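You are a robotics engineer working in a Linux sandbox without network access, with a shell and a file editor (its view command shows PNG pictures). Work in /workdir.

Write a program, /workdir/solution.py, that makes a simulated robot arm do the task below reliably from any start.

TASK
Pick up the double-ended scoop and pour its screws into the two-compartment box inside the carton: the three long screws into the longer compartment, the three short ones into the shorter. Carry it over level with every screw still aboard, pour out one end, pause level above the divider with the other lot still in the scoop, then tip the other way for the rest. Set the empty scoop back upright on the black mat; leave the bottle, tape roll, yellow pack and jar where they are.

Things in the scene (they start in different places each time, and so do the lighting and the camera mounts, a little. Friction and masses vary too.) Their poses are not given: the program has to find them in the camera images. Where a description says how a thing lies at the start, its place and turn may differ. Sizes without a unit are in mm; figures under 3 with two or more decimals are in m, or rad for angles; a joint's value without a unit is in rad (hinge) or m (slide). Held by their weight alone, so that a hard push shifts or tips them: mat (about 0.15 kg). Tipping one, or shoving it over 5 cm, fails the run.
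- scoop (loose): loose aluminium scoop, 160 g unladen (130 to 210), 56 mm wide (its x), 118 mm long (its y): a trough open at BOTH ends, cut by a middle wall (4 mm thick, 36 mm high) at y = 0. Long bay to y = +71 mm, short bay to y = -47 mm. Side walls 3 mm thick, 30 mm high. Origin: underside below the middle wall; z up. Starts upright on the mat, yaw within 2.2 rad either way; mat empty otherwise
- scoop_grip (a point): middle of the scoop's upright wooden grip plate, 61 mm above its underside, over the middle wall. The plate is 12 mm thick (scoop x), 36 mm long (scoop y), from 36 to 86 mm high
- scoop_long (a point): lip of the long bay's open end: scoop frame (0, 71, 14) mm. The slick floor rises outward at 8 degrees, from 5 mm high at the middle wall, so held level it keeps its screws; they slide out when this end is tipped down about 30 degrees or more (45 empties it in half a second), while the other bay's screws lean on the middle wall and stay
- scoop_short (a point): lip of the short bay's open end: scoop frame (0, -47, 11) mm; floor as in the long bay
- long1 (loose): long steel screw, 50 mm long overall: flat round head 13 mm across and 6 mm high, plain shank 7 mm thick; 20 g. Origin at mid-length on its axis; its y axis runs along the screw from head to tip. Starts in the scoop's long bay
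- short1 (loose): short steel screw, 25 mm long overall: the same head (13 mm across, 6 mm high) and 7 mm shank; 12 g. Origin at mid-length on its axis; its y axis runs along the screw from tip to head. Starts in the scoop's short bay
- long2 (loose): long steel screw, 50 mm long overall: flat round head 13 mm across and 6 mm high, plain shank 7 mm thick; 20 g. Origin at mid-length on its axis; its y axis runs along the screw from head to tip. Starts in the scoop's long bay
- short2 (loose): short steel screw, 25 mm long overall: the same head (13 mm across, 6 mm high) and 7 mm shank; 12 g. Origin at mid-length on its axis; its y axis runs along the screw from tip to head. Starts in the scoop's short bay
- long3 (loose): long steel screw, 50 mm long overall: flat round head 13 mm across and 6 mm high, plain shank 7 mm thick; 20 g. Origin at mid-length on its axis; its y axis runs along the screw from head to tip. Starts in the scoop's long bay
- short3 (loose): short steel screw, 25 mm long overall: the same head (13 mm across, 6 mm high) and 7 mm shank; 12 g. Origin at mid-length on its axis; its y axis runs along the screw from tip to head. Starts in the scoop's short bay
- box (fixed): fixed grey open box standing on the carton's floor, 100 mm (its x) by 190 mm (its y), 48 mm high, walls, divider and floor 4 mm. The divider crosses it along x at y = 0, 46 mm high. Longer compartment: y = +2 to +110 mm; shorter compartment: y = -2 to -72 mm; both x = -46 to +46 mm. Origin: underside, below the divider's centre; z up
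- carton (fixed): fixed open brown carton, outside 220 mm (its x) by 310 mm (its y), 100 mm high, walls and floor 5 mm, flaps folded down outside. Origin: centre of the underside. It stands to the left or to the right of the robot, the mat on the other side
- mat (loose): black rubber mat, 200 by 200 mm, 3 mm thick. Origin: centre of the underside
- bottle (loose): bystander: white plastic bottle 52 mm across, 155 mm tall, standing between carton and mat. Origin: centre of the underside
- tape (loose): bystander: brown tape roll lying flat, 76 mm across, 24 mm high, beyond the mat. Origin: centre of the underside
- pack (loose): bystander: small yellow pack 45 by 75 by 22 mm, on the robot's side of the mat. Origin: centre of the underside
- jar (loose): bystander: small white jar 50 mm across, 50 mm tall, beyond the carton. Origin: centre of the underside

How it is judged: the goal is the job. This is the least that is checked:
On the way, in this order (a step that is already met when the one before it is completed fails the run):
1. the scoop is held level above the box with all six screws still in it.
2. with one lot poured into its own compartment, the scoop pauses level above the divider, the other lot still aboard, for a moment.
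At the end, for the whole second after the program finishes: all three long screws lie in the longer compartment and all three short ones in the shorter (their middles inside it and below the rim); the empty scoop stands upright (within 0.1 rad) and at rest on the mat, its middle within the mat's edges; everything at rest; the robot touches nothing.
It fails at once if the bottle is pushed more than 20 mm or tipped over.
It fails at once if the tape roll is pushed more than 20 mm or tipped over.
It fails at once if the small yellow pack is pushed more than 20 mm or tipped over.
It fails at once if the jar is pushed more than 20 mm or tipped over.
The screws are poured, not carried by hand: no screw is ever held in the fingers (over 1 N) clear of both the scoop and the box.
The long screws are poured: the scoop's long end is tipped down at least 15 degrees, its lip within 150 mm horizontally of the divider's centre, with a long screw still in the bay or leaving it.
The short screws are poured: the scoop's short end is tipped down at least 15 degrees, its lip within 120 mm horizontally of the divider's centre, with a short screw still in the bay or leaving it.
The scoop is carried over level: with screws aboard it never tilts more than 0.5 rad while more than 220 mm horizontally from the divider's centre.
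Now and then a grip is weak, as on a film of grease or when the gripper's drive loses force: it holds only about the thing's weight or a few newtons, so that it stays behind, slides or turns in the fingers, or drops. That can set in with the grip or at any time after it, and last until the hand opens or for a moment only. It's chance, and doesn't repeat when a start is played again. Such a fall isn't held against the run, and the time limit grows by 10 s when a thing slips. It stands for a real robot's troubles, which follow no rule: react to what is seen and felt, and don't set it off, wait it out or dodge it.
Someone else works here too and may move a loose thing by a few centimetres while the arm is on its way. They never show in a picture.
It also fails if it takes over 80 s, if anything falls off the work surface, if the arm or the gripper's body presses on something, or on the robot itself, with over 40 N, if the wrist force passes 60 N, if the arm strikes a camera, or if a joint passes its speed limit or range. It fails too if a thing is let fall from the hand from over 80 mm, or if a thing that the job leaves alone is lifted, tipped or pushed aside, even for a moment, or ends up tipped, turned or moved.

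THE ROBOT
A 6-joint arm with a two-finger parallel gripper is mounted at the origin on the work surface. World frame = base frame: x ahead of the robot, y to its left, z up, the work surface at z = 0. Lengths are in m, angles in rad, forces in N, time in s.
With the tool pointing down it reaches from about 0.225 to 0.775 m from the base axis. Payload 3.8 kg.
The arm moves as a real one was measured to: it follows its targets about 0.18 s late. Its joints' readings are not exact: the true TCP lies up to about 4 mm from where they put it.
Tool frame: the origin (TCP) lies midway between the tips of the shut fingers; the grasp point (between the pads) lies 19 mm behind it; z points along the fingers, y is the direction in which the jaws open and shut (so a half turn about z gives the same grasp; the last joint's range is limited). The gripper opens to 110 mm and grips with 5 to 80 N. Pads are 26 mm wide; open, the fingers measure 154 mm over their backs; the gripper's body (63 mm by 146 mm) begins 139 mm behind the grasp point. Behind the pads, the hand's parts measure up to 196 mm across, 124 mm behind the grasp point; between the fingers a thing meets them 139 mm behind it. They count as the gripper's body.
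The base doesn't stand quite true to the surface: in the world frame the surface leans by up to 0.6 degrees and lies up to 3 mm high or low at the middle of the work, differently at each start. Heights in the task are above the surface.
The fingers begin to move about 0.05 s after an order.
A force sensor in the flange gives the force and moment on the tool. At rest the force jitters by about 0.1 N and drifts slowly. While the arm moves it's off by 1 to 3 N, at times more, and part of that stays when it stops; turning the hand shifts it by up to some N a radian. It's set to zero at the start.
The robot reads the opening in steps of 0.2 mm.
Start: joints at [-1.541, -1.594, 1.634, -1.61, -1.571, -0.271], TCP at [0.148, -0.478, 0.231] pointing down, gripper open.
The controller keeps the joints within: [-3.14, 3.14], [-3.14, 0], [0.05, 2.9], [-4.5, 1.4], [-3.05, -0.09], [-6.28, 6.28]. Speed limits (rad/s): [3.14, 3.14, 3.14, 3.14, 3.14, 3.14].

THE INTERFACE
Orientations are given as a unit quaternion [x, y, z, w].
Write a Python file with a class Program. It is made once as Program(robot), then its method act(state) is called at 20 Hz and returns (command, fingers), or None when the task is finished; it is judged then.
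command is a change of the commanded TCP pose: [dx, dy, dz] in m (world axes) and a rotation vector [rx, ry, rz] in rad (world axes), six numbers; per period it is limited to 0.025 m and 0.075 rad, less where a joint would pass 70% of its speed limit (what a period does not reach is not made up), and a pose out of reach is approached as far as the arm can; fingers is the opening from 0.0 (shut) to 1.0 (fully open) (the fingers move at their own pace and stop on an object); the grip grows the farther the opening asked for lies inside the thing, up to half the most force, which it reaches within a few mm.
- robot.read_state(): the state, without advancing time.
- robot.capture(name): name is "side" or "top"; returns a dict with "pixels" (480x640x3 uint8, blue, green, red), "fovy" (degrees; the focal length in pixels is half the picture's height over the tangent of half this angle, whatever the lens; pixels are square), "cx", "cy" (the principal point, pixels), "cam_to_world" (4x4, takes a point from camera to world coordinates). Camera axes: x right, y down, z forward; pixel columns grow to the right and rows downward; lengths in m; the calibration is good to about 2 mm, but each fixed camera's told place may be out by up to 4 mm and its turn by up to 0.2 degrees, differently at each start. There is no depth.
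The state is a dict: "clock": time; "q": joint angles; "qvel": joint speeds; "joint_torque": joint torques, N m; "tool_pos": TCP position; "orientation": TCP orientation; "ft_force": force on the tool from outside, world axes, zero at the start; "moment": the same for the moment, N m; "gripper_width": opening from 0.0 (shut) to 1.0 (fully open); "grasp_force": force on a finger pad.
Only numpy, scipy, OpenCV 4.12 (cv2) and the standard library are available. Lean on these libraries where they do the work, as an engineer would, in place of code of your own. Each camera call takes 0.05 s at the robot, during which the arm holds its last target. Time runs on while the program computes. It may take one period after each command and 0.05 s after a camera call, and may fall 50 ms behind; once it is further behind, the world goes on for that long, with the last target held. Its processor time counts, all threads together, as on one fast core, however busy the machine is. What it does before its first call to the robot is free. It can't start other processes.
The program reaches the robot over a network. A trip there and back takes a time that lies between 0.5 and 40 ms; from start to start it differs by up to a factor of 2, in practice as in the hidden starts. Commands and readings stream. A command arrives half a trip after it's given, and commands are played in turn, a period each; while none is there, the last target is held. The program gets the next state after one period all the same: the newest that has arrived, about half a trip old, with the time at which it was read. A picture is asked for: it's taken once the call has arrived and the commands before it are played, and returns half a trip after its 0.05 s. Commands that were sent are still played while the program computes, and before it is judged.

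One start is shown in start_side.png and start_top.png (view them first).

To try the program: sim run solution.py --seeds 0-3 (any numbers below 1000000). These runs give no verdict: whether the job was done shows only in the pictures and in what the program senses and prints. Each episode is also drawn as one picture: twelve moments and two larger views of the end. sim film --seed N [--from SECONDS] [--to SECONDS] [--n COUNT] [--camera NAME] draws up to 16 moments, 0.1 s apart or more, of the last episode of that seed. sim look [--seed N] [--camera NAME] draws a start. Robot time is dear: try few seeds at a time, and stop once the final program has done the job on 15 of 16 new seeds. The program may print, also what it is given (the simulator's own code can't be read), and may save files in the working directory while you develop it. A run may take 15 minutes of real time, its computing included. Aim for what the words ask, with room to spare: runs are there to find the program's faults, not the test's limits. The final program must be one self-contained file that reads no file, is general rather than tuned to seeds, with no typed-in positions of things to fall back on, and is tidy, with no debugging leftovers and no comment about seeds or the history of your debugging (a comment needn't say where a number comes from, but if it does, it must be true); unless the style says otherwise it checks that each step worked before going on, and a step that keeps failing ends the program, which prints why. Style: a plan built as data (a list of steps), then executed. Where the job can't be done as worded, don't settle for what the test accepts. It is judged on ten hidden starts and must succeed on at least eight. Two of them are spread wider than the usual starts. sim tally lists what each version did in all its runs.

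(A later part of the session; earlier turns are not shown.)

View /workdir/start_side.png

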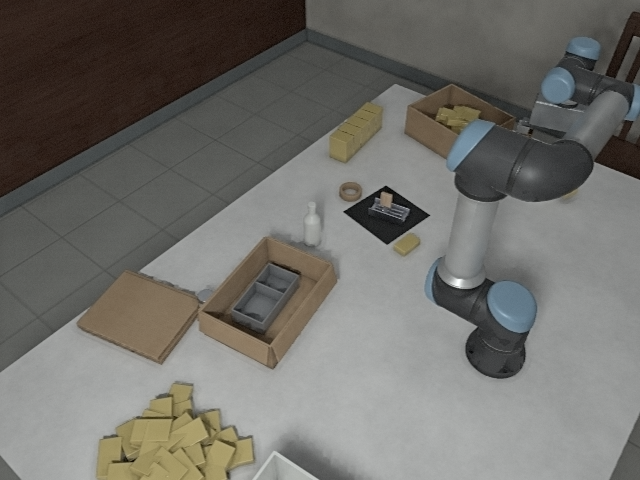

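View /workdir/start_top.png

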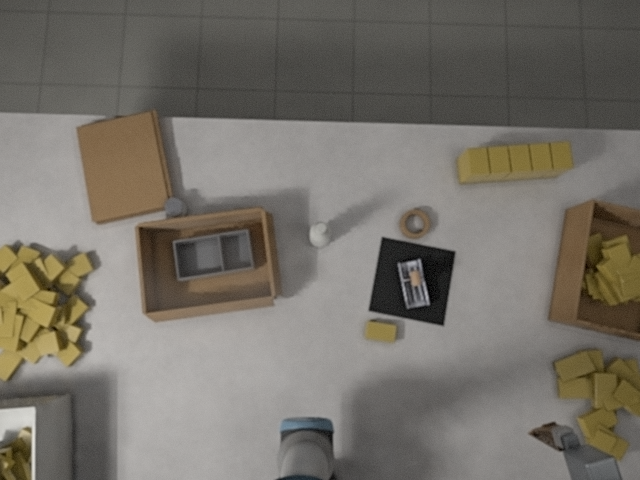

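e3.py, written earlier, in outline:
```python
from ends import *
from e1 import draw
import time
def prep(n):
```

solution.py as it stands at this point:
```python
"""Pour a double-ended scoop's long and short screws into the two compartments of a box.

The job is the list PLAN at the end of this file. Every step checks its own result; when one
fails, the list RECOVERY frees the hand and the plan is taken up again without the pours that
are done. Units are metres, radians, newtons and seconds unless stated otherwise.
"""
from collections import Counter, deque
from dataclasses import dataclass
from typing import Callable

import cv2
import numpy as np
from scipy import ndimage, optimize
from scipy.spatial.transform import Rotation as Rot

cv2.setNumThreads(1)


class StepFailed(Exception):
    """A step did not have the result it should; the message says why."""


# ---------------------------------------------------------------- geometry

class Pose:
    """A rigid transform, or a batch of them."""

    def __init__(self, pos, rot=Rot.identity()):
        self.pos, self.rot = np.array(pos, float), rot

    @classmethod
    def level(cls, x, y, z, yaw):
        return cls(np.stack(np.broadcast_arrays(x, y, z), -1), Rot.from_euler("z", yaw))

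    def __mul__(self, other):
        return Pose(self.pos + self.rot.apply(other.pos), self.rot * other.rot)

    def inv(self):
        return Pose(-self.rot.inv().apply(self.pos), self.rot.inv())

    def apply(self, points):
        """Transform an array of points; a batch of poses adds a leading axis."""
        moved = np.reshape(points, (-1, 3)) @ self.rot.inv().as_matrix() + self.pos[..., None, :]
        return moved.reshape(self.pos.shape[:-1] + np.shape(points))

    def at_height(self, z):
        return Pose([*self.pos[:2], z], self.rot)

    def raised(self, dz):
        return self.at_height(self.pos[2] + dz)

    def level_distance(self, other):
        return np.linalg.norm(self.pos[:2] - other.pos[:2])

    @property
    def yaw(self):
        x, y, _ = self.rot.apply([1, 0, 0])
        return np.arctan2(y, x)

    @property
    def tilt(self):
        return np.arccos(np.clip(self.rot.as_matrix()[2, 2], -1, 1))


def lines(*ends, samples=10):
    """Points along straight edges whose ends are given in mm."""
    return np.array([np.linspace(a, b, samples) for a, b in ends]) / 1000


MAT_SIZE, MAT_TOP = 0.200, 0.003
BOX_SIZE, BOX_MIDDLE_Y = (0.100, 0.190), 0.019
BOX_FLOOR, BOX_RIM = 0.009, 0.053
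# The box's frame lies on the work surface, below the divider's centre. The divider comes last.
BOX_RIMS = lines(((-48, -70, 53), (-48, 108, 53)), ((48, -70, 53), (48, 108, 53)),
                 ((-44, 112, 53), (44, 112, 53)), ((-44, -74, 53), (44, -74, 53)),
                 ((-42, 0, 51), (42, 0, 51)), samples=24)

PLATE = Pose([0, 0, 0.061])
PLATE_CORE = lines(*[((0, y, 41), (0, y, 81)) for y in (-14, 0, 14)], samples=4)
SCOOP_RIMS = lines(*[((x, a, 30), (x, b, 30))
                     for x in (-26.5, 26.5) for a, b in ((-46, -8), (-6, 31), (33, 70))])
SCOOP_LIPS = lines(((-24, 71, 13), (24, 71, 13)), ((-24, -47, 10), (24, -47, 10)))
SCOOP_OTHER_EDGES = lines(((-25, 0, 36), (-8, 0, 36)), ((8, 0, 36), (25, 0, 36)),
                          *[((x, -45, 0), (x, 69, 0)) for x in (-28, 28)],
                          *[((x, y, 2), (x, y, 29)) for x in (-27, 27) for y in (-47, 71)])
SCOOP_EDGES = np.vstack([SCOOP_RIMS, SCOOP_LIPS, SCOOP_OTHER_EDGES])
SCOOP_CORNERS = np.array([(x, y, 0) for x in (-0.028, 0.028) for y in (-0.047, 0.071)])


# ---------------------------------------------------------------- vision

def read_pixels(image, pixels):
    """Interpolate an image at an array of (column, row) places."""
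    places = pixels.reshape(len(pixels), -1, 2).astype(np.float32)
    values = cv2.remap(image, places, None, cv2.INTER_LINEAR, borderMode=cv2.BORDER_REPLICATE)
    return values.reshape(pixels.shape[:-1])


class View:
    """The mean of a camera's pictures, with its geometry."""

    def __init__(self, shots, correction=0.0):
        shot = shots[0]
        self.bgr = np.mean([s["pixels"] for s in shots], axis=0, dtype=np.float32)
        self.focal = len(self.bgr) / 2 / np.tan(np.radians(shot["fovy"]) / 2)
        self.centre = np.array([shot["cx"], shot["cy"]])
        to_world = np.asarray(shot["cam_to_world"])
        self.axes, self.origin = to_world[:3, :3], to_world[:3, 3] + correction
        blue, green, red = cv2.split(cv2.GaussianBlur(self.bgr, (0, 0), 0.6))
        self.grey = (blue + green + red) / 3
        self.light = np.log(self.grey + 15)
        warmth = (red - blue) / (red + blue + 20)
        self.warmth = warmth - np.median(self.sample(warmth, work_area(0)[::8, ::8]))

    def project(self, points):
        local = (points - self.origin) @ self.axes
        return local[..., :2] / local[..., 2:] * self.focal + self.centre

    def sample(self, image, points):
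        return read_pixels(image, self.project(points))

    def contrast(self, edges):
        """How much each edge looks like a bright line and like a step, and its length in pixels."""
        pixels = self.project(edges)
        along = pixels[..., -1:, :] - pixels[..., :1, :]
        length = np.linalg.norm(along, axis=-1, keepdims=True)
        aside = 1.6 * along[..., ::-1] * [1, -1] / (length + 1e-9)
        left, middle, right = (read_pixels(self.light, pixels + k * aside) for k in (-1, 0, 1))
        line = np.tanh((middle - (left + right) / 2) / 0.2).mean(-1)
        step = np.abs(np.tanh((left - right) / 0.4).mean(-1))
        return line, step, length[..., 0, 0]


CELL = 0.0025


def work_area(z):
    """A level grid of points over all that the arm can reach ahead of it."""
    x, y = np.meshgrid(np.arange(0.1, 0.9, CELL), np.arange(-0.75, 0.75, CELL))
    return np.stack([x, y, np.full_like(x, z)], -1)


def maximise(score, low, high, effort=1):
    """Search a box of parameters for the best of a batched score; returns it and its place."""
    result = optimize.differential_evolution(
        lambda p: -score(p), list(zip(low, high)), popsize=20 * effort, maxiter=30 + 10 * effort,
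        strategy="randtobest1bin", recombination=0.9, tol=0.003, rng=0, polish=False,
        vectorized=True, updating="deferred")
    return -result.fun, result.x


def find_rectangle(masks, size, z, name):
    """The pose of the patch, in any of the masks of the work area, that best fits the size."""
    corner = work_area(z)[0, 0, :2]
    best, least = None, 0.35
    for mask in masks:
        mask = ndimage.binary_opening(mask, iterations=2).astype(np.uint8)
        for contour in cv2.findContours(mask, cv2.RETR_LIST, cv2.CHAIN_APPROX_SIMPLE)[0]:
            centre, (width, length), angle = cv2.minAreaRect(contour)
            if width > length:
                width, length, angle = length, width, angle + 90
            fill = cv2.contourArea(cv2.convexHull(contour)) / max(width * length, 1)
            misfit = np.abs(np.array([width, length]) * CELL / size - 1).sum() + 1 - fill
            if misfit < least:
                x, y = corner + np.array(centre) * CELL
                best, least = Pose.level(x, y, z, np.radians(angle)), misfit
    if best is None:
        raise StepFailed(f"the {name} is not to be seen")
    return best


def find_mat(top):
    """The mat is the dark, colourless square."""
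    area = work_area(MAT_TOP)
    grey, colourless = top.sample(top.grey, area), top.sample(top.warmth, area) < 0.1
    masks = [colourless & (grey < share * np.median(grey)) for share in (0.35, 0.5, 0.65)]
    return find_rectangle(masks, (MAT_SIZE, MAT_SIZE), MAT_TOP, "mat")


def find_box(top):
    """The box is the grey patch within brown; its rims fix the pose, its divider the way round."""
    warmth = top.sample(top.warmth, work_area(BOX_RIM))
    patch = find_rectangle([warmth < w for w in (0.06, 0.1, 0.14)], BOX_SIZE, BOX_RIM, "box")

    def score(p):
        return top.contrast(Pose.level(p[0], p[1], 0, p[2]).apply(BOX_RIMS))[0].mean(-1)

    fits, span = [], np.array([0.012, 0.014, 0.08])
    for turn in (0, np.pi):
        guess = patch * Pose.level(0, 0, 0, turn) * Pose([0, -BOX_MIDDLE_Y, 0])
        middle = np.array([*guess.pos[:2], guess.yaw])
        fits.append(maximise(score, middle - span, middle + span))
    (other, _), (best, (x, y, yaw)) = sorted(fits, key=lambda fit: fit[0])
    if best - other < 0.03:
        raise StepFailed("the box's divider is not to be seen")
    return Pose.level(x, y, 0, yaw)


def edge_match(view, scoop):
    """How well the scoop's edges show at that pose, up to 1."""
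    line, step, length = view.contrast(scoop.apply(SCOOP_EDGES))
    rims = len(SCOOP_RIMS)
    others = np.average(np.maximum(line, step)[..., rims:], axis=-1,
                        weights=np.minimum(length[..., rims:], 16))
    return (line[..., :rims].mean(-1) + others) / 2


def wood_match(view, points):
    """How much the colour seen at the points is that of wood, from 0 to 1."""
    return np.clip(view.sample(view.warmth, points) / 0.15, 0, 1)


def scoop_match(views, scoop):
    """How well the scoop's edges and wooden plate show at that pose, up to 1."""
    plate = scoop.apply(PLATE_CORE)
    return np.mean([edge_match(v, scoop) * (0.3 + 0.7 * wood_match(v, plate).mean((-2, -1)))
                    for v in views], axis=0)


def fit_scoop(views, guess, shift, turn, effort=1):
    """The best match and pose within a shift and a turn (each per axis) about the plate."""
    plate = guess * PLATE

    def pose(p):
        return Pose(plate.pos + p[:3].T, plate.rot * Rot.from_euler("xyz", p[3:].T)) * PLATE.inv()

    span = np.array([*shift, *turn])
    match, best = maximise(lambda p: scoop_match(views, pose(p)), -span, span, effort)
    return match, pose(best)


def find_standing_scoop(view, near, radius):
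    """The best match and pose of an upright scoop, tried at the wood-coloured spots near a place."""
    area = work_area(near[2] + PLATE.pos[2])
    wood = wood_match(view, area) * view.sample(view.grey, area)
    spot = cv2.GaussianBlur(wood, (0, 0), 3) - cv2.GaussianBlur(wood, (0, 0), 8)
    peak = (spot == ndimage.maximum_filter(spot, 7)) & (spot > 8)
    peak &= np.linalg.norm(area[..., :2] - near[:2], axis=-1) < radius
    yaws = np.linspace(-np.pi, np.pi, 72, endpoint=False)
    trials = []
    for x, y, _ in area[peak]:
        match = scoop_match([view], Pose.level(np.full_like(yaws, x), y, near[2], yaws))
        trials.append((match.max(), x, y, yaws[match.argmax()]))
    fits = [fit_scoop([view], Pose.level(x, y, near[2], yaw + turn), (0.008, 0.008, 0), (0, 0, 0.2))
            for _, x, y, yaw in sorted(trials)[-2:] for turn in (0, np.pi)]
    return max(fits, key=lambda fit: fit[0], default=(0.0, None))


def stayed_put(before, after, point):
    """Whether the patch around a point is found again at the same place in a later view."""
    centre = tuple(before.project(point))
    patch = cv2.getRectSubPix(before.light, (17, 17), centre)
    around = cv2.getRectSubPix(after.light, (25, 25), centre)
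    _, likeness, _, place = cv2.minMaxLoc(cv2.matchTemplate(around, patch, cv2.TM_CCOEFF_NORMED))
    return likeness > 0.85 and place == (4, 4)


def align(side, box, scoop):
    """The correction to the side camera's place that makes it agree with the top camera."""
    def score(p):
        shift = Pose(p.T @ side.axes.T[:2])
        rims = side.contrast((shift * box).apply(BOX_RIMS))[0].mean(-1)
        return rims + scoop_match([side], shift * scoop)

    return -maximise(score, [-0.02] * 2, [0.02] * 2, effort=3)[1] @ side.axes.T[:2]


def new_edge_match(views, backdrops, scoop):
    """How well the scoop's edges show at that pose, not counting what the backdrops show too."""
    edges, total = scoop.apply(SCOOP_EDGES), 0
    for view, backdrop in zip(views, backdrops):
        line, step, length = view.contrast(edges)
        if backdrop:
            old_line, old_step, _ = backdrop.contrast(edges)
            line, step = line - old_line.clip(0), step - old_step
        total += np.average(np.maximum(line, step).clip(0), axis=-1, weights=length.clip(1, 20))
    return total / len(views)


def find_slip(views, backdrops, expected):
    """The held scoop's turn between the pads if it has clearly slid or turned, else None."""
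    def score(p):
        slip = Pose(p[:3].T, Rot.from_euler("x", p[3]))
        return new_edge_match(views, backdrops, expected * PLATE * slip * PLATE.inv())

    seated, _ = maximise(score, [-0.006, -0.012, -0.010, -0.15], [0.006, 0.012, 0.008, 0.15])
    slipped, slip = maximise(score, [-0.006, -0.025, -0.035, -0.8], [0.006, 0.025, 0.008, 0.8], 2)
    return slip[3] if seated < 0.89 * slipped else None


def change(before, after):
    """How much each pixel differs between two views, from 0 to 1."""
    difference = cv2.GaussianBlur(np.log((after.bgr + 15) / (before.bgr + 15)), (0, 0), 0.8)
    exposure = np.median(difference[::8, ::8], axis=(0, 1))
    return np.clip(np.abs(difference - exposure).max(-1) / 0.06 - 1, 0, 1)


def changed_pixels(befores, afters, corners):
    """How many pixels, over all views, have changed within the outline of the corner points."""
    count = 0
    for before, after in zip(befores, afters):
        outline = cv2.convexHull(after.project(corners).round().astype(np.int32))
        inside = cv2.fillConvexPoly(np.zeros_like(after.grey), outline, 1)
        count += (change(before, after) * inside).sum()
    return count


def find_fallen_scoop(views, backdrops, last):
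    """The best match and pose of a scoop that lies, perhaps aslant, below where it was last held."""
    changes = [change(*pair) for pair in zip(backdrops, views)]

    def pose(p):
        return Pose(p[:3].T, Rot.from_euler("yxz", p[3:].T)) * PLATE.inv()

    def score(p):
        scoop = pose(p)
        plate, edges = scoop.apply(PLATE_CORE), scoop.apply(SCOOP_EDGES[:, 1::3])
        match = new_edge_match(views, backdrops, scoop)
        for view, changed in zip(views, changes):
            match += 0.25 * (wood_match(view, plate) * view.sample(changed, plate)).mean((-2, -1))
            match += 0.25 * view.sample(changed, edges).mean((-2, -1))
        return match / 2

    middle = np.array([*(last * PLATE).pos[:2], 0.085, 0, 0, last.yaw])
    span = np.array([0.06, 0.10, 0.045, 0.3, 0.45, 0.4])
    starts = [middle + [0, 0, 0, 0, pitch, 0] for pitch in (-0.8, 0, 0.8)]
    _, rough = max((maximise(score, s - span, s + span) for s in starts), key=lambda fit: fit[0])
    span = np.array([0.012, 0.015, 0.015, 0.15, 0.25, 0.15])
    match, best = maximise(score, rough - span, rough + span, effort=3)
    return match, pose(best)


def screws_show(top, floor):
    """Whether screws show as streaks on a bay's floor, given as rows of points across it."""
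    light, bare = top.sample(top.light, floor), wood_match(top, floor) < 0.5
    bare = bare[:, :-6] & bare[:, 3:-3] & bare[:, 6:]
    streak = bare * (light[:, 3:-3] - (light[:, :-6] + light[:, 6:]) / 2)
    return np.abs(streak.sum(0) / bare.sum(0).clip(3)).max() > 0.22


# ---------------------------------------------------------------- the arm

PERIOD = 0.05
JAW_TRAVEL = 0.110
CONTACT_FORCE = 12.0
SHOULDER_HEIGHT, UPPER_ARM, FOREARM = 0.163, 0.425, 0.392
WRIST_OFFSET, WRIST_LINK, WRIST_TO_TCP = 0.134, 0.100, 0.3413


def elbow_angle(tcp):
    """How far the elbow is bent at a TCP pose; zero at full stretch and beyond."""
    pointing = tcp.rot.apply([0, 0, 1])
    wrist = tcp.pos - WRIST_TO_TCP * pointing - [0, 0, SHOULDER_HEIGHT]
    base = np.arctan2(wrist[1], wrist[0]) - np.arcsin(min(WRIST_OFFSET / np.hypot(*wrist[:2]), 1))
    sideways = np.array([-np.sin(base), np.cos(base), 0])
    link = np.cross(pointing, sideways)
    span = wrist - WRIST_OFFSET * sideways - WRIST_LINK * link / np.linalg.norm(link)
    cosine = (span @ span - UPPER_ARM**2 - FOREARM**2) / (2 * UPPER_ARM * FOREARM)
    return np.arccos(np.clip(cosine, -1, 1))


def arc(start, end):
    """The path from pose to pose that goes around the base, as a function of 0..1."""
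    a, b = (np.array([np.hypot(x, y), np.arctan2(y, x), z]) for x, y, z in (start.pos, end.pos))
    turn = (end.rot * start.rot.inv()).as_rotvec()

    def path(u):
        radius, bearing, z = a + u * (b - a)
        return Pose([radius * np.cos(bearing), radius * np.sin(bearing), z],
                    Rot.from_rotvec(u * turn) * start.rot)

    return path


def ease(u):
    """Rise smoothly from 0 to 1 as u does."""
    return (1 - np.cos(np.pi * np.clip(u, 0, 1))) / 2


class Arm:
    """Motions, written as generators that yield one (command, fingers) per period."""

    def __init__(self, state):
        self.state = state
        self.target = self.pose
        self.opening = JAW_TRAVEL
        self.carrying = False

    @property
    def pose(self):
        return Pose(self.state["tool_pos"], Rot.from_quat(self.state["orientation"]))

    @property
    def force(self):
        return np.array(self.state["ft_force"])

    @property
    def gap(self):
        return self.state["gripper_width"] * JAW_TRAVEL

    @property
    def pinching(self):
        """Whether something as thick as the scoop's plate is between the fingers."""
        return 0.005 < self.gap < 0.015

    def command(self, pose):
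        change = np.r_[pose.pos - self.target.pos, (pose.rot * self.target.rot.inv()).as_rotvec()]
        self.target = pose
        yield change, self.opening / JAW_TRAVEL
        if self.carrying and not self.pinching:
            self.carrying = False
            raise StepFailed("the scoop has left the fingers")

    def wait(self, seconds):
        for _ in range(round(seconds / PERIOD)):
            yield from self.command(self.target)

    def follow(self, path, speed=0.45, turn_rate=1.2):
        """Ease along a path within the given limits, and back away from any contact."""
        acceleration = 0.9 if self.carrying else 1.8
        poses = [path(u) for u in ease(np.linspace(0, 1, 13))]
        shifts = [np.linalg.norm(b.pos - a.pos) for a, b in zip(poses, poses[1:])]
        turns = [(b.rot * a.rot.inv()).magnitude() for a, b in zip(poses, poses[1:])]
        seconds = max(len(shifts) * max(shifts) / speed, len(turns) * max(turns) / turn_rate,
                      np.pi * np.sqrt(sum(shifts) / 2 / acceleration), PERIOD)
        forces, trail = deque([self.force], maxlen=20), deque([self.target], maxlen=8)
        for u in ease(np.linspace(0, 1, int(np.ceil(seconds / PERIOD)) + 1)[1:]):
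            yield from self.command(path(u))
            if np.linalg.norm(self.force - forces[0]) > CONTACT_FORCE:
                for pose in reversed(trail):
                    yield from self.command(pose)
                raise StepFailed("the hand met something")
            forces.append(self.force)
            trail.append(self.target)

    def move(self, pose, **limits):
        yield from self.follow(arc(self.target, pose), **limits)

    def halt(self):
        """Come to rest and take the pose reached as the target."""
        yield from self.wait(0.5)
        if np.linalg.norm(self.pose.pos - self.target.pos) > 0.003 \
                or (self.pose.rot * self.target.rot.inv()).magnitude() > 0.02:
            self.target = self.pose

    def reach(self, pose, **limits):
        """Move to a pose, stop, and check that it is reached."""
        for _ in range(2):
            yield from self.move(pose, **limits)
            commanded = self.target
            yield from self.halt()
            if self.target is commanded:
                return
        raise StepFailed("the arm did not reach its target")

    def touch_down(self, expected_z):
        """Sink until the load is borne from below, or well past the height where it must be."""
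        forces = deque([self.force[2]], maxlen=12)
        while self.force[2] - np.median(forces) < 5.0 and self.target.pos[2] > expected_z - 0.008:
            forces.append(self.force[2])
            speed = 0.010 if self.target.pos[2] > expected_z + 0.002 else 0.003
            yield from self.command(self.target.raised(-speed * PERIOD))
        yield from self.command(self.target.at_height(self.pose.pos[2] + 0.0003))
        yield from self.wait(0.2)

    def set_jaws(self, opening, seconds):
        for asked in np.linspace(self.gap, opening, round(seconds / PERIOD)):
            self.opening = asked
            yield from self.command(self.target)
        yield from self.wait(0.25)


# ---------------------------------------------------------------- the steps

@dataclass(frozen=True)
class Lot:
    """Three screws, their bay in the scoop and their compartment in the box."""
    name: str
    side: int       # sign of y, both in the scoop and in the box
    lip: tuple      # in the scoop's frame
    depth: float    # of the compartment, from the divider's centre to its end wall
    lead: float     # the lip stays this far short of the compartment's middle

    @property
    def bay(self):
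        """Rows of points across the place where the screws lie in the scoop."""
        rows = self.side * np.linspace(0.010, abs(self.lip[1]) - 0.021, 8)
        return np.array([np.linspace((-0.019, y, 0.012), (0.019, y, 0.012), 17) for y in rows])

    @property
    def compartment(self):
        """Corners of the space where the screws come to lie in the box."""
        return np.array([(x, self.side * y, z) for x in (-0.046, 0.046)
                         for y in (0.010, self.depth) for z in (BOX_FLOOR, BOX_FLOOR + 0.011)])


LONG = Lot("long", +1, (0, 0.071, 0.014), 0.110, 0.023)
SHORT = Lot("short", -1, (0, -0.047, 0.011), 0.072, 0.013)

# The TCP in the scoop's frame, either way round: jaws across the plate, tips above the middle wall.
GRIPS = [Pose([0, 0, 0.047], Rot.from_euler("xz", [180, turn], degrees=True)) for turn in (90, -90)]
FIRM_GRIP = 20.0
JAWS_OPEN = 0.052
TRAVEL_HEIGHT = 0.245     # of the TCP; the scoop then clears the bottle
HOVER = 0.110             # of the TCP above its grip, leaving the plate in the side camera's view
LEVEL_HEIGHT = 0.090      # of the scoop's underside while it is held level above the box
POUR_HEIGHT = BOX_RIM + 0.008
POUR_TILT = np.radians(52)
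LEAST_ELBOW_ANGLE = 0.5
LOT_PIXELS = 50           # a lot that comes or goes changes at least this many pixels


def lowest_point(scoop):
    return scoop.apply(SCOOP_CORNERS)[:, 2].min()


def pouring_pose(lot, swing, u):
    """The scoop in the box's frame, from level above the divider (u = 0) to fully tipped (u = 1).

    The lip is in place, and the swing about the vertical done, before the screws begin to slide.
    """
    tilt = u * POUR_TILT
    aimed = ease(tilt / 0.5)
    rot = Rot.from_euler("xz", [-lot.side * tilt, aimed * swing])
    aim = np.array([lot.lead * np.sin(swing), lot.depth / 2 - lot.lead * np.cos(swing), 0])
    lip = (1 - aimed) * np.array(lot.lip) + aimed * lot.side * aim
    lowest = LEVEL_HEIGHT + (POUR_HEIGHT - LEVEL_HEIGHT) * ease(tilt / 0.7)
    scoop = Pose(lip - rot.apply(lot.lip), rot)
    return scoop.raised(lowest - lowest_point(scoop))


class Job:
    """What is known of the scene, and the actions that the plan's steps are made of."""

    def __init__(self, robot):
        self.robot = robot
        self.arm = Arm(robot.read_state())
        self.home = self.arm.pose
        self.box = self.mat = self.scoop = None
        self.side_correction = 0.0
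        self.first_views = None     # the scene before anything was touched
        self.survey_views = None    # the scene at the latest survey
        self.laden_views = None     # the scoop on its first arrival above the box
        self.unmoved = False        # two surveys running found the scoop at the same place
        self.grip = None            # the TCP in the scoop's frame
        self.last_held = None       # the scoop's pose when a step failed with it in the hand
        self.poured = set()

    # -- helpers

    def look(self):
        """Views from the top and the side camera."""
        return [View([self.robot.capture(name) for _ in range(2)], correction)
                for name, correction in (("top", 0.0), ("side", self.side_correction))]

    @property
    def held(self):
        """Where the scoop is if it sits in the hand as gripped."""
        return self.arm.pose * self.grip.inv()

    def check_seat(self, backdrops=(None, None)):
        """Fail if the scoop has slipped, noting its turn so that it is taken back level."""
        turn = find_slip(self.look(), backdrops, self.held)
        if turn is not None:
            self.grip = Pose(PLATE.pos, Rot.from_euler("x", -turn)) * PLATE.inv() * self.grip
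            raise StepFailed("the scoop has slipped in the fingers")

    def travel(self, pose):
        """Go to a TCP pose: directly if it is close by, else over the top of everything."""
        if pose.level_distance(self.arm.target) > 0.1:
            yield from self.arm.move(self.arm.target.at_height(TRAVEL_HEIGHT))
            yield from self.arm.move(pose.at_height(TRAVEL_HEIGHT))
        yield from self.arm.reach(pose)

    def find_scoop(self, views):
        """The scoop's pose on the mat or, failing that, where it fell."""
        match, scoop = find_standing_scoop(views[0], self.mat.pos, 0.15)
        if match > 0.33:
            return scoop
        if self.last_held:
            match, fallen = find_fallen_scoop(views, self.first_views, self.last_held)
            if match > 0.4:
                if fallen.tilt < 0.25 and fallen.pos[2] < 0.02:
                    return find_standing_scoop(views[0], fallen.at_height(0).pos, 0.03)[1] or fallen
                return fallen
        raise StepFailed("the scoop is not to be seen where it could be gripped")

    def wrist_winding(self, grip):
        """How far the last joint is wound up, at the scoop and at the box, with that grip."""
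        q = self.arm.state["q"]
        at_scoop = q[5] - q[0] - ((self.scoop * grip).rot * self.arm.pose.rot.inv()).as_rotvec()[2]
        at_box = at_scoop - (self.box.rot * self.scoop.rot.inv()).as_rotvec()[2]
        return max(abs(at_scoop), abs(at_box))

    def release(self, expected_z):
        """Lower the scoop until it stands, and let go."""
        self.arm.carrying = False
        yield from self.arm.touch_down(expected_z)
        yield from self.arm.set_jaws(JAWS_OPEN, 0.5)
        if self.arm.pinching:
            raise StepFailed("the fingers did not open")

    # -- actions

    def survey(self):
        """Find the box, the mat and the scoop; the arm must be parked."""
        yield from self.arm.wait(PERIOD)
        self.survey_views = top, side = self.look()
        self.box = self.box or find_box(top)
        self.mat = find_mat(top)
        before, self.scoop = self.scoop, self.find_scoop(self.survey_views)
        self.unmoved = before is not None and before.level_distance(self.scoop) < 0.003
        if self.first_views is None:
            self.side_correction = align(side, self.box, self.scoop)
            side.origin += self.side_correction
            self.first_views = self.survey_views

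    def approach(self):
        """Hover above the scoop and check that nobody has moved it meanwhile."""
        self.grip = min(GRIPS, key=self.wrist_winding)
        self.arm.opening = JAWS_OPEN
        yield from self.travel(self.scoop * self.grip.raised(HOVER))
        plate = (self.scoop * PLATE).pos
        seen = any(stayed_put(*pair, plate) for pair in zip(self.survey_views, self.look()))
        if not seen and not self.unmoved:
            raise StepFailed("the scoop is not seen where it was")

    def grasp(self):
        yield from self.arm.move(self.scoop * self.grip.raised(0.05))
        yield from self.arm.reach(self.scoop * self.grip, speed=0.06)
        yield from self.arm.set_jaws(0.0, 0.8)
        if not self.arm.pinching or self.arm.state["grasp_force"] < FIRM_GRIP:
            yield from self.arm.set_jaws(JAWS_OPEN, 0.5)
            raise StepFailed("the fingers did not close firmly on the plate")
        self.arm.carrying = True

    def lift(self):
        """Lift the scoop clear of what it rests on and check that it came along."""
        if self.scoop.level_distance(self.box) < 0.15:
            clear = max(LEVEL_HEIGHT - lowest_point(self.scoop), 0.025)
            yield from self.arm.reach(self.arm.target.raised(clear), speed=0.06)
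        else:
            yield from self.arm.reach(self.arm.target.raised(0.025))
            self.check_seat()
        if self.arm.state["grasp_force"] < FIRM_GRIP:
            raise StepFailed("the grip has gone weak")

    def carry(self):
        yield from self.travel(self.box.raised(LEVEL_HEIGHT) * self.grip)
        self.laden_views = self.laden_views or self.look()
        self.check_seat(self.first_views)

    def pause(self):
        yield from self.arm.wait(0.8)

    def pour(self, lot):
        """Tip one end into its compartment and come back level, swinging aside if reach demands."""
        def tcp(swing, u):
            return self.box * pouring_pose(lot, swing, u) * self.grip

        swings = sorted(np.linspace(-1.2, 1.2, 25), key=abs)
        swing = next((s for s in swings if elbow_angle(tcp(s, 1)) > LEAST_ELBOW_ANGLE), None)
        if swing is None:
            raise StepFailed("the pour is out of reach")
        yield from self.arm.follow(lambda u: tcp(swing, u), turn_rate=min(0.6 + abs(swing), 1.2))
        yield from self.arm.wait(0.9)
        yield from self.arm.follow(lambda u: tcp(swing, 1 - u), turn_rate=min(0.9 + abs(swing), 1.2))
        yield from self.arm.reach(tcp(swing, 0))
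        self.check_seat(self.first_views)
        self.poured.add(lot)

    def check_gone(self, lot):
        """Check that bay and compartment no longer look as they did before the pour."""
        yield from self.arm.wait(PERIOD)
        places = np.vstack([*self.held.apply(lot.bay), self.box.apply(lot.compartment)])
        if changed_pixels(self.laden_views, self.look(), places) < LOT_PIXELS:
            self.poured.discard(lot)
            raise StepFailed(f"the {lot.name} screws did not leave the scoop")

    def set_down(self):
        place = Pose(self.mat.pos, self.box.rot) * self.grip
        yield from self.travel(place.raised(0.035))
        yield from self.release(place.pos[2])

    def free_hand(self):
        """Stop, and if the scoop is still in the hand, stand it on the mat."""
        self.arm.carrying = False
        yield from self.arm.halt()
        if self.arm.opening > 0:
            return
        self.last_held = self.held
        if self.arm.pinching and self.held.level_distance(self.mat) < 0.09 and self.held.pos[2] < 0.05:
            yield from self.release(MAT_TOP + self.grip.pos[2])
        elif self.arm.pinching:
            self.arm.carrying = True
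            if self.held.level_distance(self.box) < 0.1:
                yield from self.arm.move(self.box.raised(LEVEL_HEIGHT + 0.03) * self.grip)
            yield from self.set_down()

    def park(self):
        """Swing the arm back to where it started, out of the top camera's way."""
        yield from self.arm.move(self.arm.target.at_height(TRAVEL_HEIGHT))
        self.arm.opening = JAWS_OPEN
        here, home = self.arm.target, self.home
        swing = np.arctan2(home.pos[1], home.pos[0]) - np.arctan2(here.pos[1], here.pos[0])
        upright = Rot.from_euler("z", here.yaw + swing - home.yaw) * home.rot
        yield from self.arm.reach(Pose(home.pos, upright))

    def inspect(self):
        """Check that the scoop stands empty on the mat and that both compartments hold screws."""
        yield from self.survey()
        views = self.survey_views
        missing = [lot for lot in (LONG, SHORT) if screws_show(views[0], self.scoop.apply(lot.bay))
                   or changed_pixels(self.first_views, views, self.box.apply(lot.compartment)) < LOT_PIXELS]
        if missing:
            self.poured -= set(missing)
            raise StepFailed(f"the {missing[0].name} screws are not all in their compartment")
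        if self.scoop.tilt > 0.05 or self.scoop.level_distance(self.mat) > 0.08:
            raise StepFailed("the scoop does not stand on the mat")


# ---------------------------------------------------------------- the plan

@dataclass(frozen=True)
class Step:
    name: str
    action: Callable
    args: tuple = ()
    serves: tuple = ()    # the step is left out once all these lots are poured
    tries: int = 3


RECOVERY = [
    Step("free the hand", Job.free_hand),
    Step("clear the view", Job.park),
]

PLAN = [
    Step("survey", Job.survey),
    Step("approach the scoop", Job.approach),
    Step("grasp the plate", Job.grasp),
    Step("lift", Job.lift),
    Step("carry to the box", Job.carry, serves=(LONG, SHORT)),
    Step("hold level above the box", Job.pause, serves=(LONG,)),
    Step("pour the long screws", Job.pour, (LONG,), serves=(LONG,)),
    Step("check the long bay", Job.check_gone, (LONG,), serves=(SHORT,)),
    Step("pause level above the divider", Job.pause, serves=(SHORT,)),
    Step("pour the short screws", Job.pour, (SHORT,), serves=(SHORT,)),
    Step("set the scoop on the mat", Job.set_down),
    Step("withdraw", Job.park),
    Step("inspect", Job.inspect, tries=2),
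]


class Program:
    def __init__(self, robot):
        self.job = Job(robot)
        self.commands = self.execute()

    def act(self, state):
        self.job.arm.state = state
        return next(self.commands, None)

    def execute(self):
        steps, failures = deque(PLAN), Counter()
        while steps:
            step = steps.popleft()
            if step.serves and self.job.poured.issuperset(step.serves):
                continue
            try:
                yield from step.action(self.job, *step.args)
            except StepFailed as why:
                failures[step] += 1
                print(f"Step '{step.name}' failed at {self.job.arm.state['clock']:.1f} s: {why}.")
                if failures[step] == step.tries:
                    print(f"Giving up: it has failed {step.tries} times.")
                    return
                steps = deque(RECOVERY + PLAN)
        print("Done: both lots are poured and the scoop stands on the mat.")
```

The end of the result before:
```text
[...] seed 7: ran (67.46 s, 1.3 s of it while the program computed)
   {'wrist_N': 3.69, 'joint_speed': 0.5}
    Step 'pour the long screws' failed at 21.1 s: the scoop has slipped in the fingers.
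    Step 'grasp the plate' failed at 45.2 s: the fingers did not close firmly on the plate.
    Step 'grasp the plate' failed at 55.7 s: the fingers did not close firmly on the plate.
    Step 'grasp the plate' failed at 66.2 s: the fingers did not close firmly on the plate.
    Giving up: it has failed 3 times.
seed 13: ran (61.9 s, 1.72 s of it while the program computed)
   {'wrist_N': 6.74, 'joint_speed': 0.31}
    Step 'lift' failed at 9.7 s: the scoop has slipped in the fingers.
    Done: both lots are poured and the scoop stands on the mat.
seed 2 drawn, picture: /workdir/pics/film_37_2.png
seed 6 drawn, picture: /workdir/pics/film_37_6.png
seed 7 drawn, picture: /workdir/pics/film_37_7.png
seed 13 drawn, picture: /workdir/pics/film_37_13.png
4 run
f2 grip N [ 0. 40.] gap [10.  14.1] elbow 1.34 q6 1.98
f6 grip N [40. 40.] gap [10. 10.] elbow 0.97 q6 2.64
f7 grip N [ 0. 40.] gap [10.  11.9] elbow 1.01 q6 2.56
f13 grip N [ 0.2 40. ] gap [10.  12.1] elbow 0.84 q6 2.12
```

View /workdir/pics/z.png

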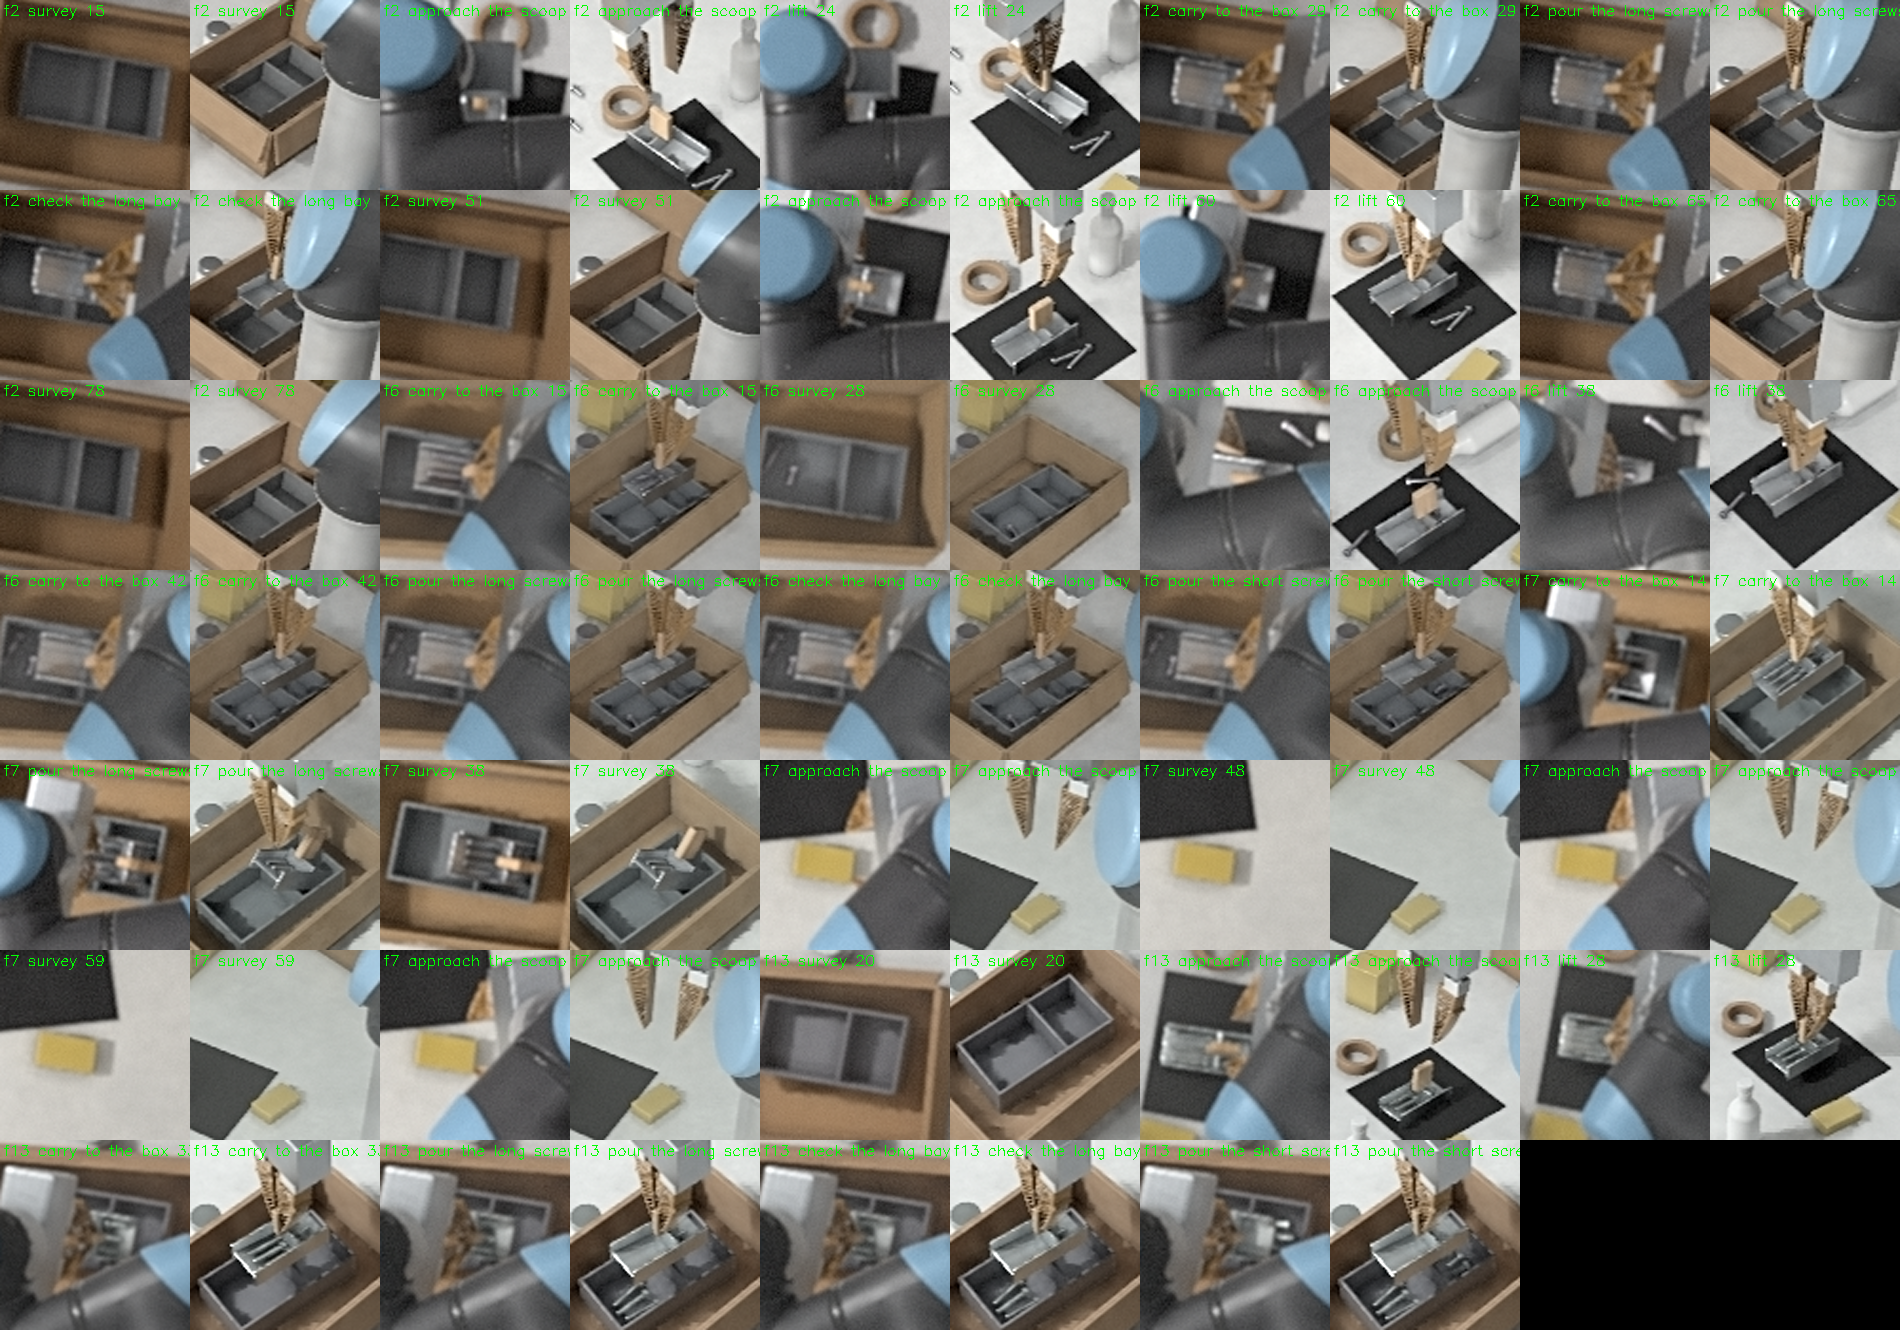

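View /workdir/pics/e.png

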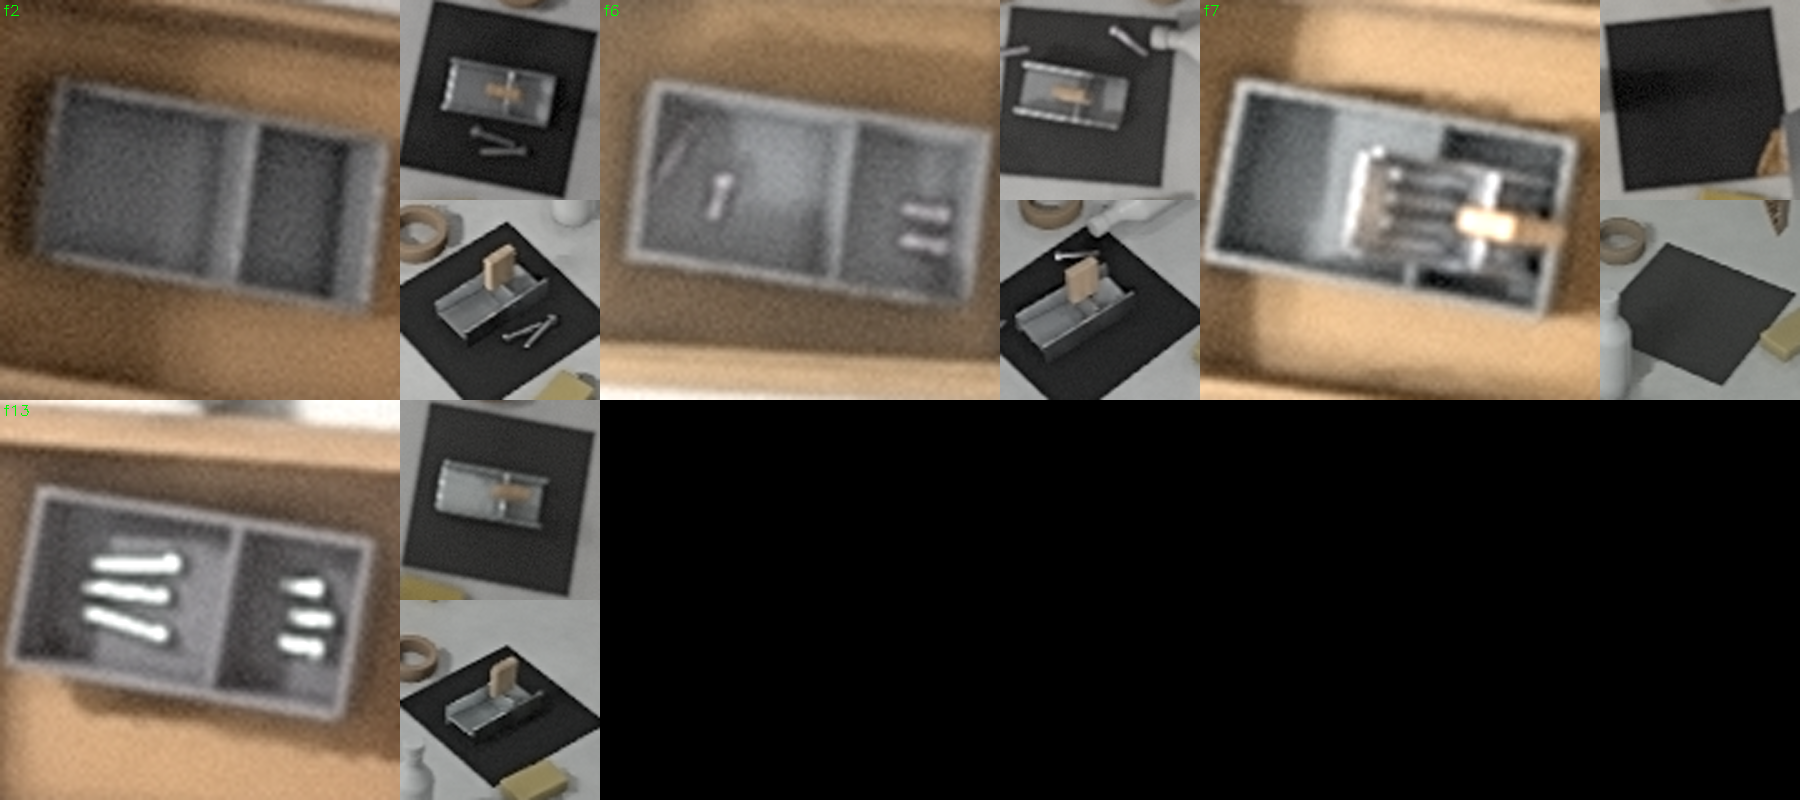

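```bash
cd /workdir; cat > ed.py <<'E'
s=open('solution.py').read()
def cut(a,b,new):
    global s
    i=s.index(a);j=s.index(b,i) if b else len(s);s=s[:i]+new+s[j:]
def rep(a,b):
    global s
    assert a in s,a;s=s.replace(a,b)
def save(): open('solution.py','w').write(s)
E
python3 - <<'E'
from ed import *
rep('''def find_standing_scoop(view, near, radius):
    """The best match and pose of an upright scoop, tried at the wood-coloured spots near a place."""
    area = work_area(near[2] + PLATE.pos[2])''','''def find_standing_scoop(view, ground, half_side):
    """The best match and pose of an upright scoop, tried at the wood-coloured spots of a square."""
    z = ground.pos[2]
    area = work_area(z + PLATE.pos[2])''')
rep('np.linalg.norm(area[..., :2] - near[:2], axis=-1) < radius','np.abs(ground.inv().apply(area)[..., :2]).max(-1) < half_side')
rep('near[2]','z')
rep('''self.mat.pos, 0.15)
        if match > 0.33:''','''self.mat, MAT_SIZE / 2)
        if match > 0.35:''')
rep('fallen.at_height(0).pos,','fallen.at_height(0),')
rep('def arc(start','''def arm_hides(q, eye, point):
    """Whether the upper arm or the elbow is in the way of a look at a scoop-sized thing."""
    ahead, sideways, up = Rot.from_euler("z", q[0]).as_matrix().T
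    upper_arm = UPPER_ARM * (np.cos(q[1]) * ahead - np.sin(q[1]) * up)
    axis = SHOULDER_HEIGHT * up + WRIST_OFFSET * sideways + np.outer(np.linspace(0, 1, 15), upper_arm)
    sight = (point - eye) / np.linalg.norm(point - eye)
    return np.linalg.norm(np.cross(axis - eye, sight), axis=1).min()


def arc(start''')
rep('return slip[3] if seated < 0.89 * slipped else None','return seated/slipped,slip')
save()
E
sed -i 's/mat.pos,.15/mat,.1/g' e3.py; OMP_NUM_THREADS=1 python3 - <<'E'
from e3 import *
for n in['f2','r8','r10','r11','r6','f6','f7','f13']:
    L,o,B,box,mat,S,c=prep(n);print(n,c)
    for tag,st,V,g in o:
        if tag=='survey': print('   survey',round(find_standing_scoop(V[0],mat,.1)[0],2))
        if tag in('lift','hold','pause','pause2','carry to the box') or tag.startswith('pour the'):
            E=Arm(st).pose*g.inv();r,p=find_slip(V,[None]*2 if tag=='lift' else B,E)
            print('  ',tag[:14],round(r,2),(p*[1e3,1e3,1e3,57]).round(),round(arm_hides(st['q'],V[1].origin,E.pos),3))
E
sim film --seed 6 --from 15.4 --to 21 --n 12 --camera side
```

```text
f2 [-0.0039 -0.0055  0.0016]
   survey 0.86
   lift 1.0 [-4. -3. -6. -3.] 0.371
   survey 0.83
   lift 1.0 [-3. -5. -5.  3.] 0.368
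   carry to the b 0.92 [  4.  -4. -12.  12.] 0.081
   pour the long  0.92 [  4.  -4. -11.  12.] 0.081
   survey 0.75
   lift 1.0 [ 2. -5.  3.  2.] 0.374
   carry to the b 0.84 [  4.  -7. -12.  13.] 0.081
   survey 0.75
r8 [ 0.0024  0.003  -0.0007]
   survey 0.73
   lift 1.0 [-2. -3.  3.  0.] 0.406
   hold 0.98 [-2. -5. -5.  7.] 0.128
   pause 1.0 [-1. -3. -3.  7.] 0.128
   pause2 0.96 [-1. -3. -4.  7.] 0.128
r10 [-0.0001 -0.0071  0.0052]
   survey 0.71
   lift 1.0 [ 4.  5. -2.  1.] 0.368
   hold 0.98 [ -1.  -2. -10.  13.] 0.17
   pause 0.93 [ -1.  -2. -11.  13.] 0.17
   pause2 0.93 [ -1.  -2. -11.  13.] 0.17
r11 [-0.0057 -0.0036 -0.0009]
   survey 0.81
   lift 1.0 [ -6.  -8. -10.   9.] 0.448
   hold 1.0 [-4.  1. -5.  1.] 0.142
   pause 1.0 [-4.  2. -5.  0.] 0.142
   pause2 1.0 [-5.  1. -4.  1.] 0.142
r6 [-0.0042 -0.0012 -0.0018]
   survey 0.49
   lift 1.0 [ 5.  9. -8. -2.] 0.384
   hold 1.0 [-2.  1. -1.  0.] 0.17
   pause 1.0 [-3.  2.  2.  4.] 0.17
   pause2 1.0 [-3.  2.  2.  3.] 0.17
f6 [-0.0042 -0.0012 -0.0018]
   survey 0.49
   lift 1.0 [ 5.  9. -9. -1.] 0.384
   carry to the b 1.0 [-2.  1. -1.  0.] 0.17
   survey 0.66
   lift 1.0 [-1. -4. -2.  2.] 0.392
   carry to the b 1.0 [-2. -2.  0.  2.] 0.17
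   pour the long  1.0 [-2. -0. -1.  1.] 0.17
   pour the short 1.0 [-2.  0. -2.  0.] 0.17
f7 [-0.0043 -0.0041  0.0002]
   survey 0.78
   lift 1.0 [ 3.  4.  1. -3.] 0.184
   carry to the b 1.0 [-4. -5. -2. -1.] 0.395
   pour the long  0.7 [  0. -14.   3. -44.] 0.395
   survey 0.0
   survey 0.0
   survey 0.0
f13 [0.0056 0.002  0.0021]
   survey 0.69
   lift 0.86 [  3.   2. -28.   1.] 0.176
   survey 0.7
   lift 1.0 [-1.  2.  1. -1.] 0.176
   carry to the b 1.0 [ 0.  2. -0.  1.] 0.459
   pour the long  1.0 [ 0.  1. -0.  4.] 0.459
   pour the short 1.0 [ 1.  2. -0.  2.] 0.459
picture: /workdir/pics/part_0_6.png
```

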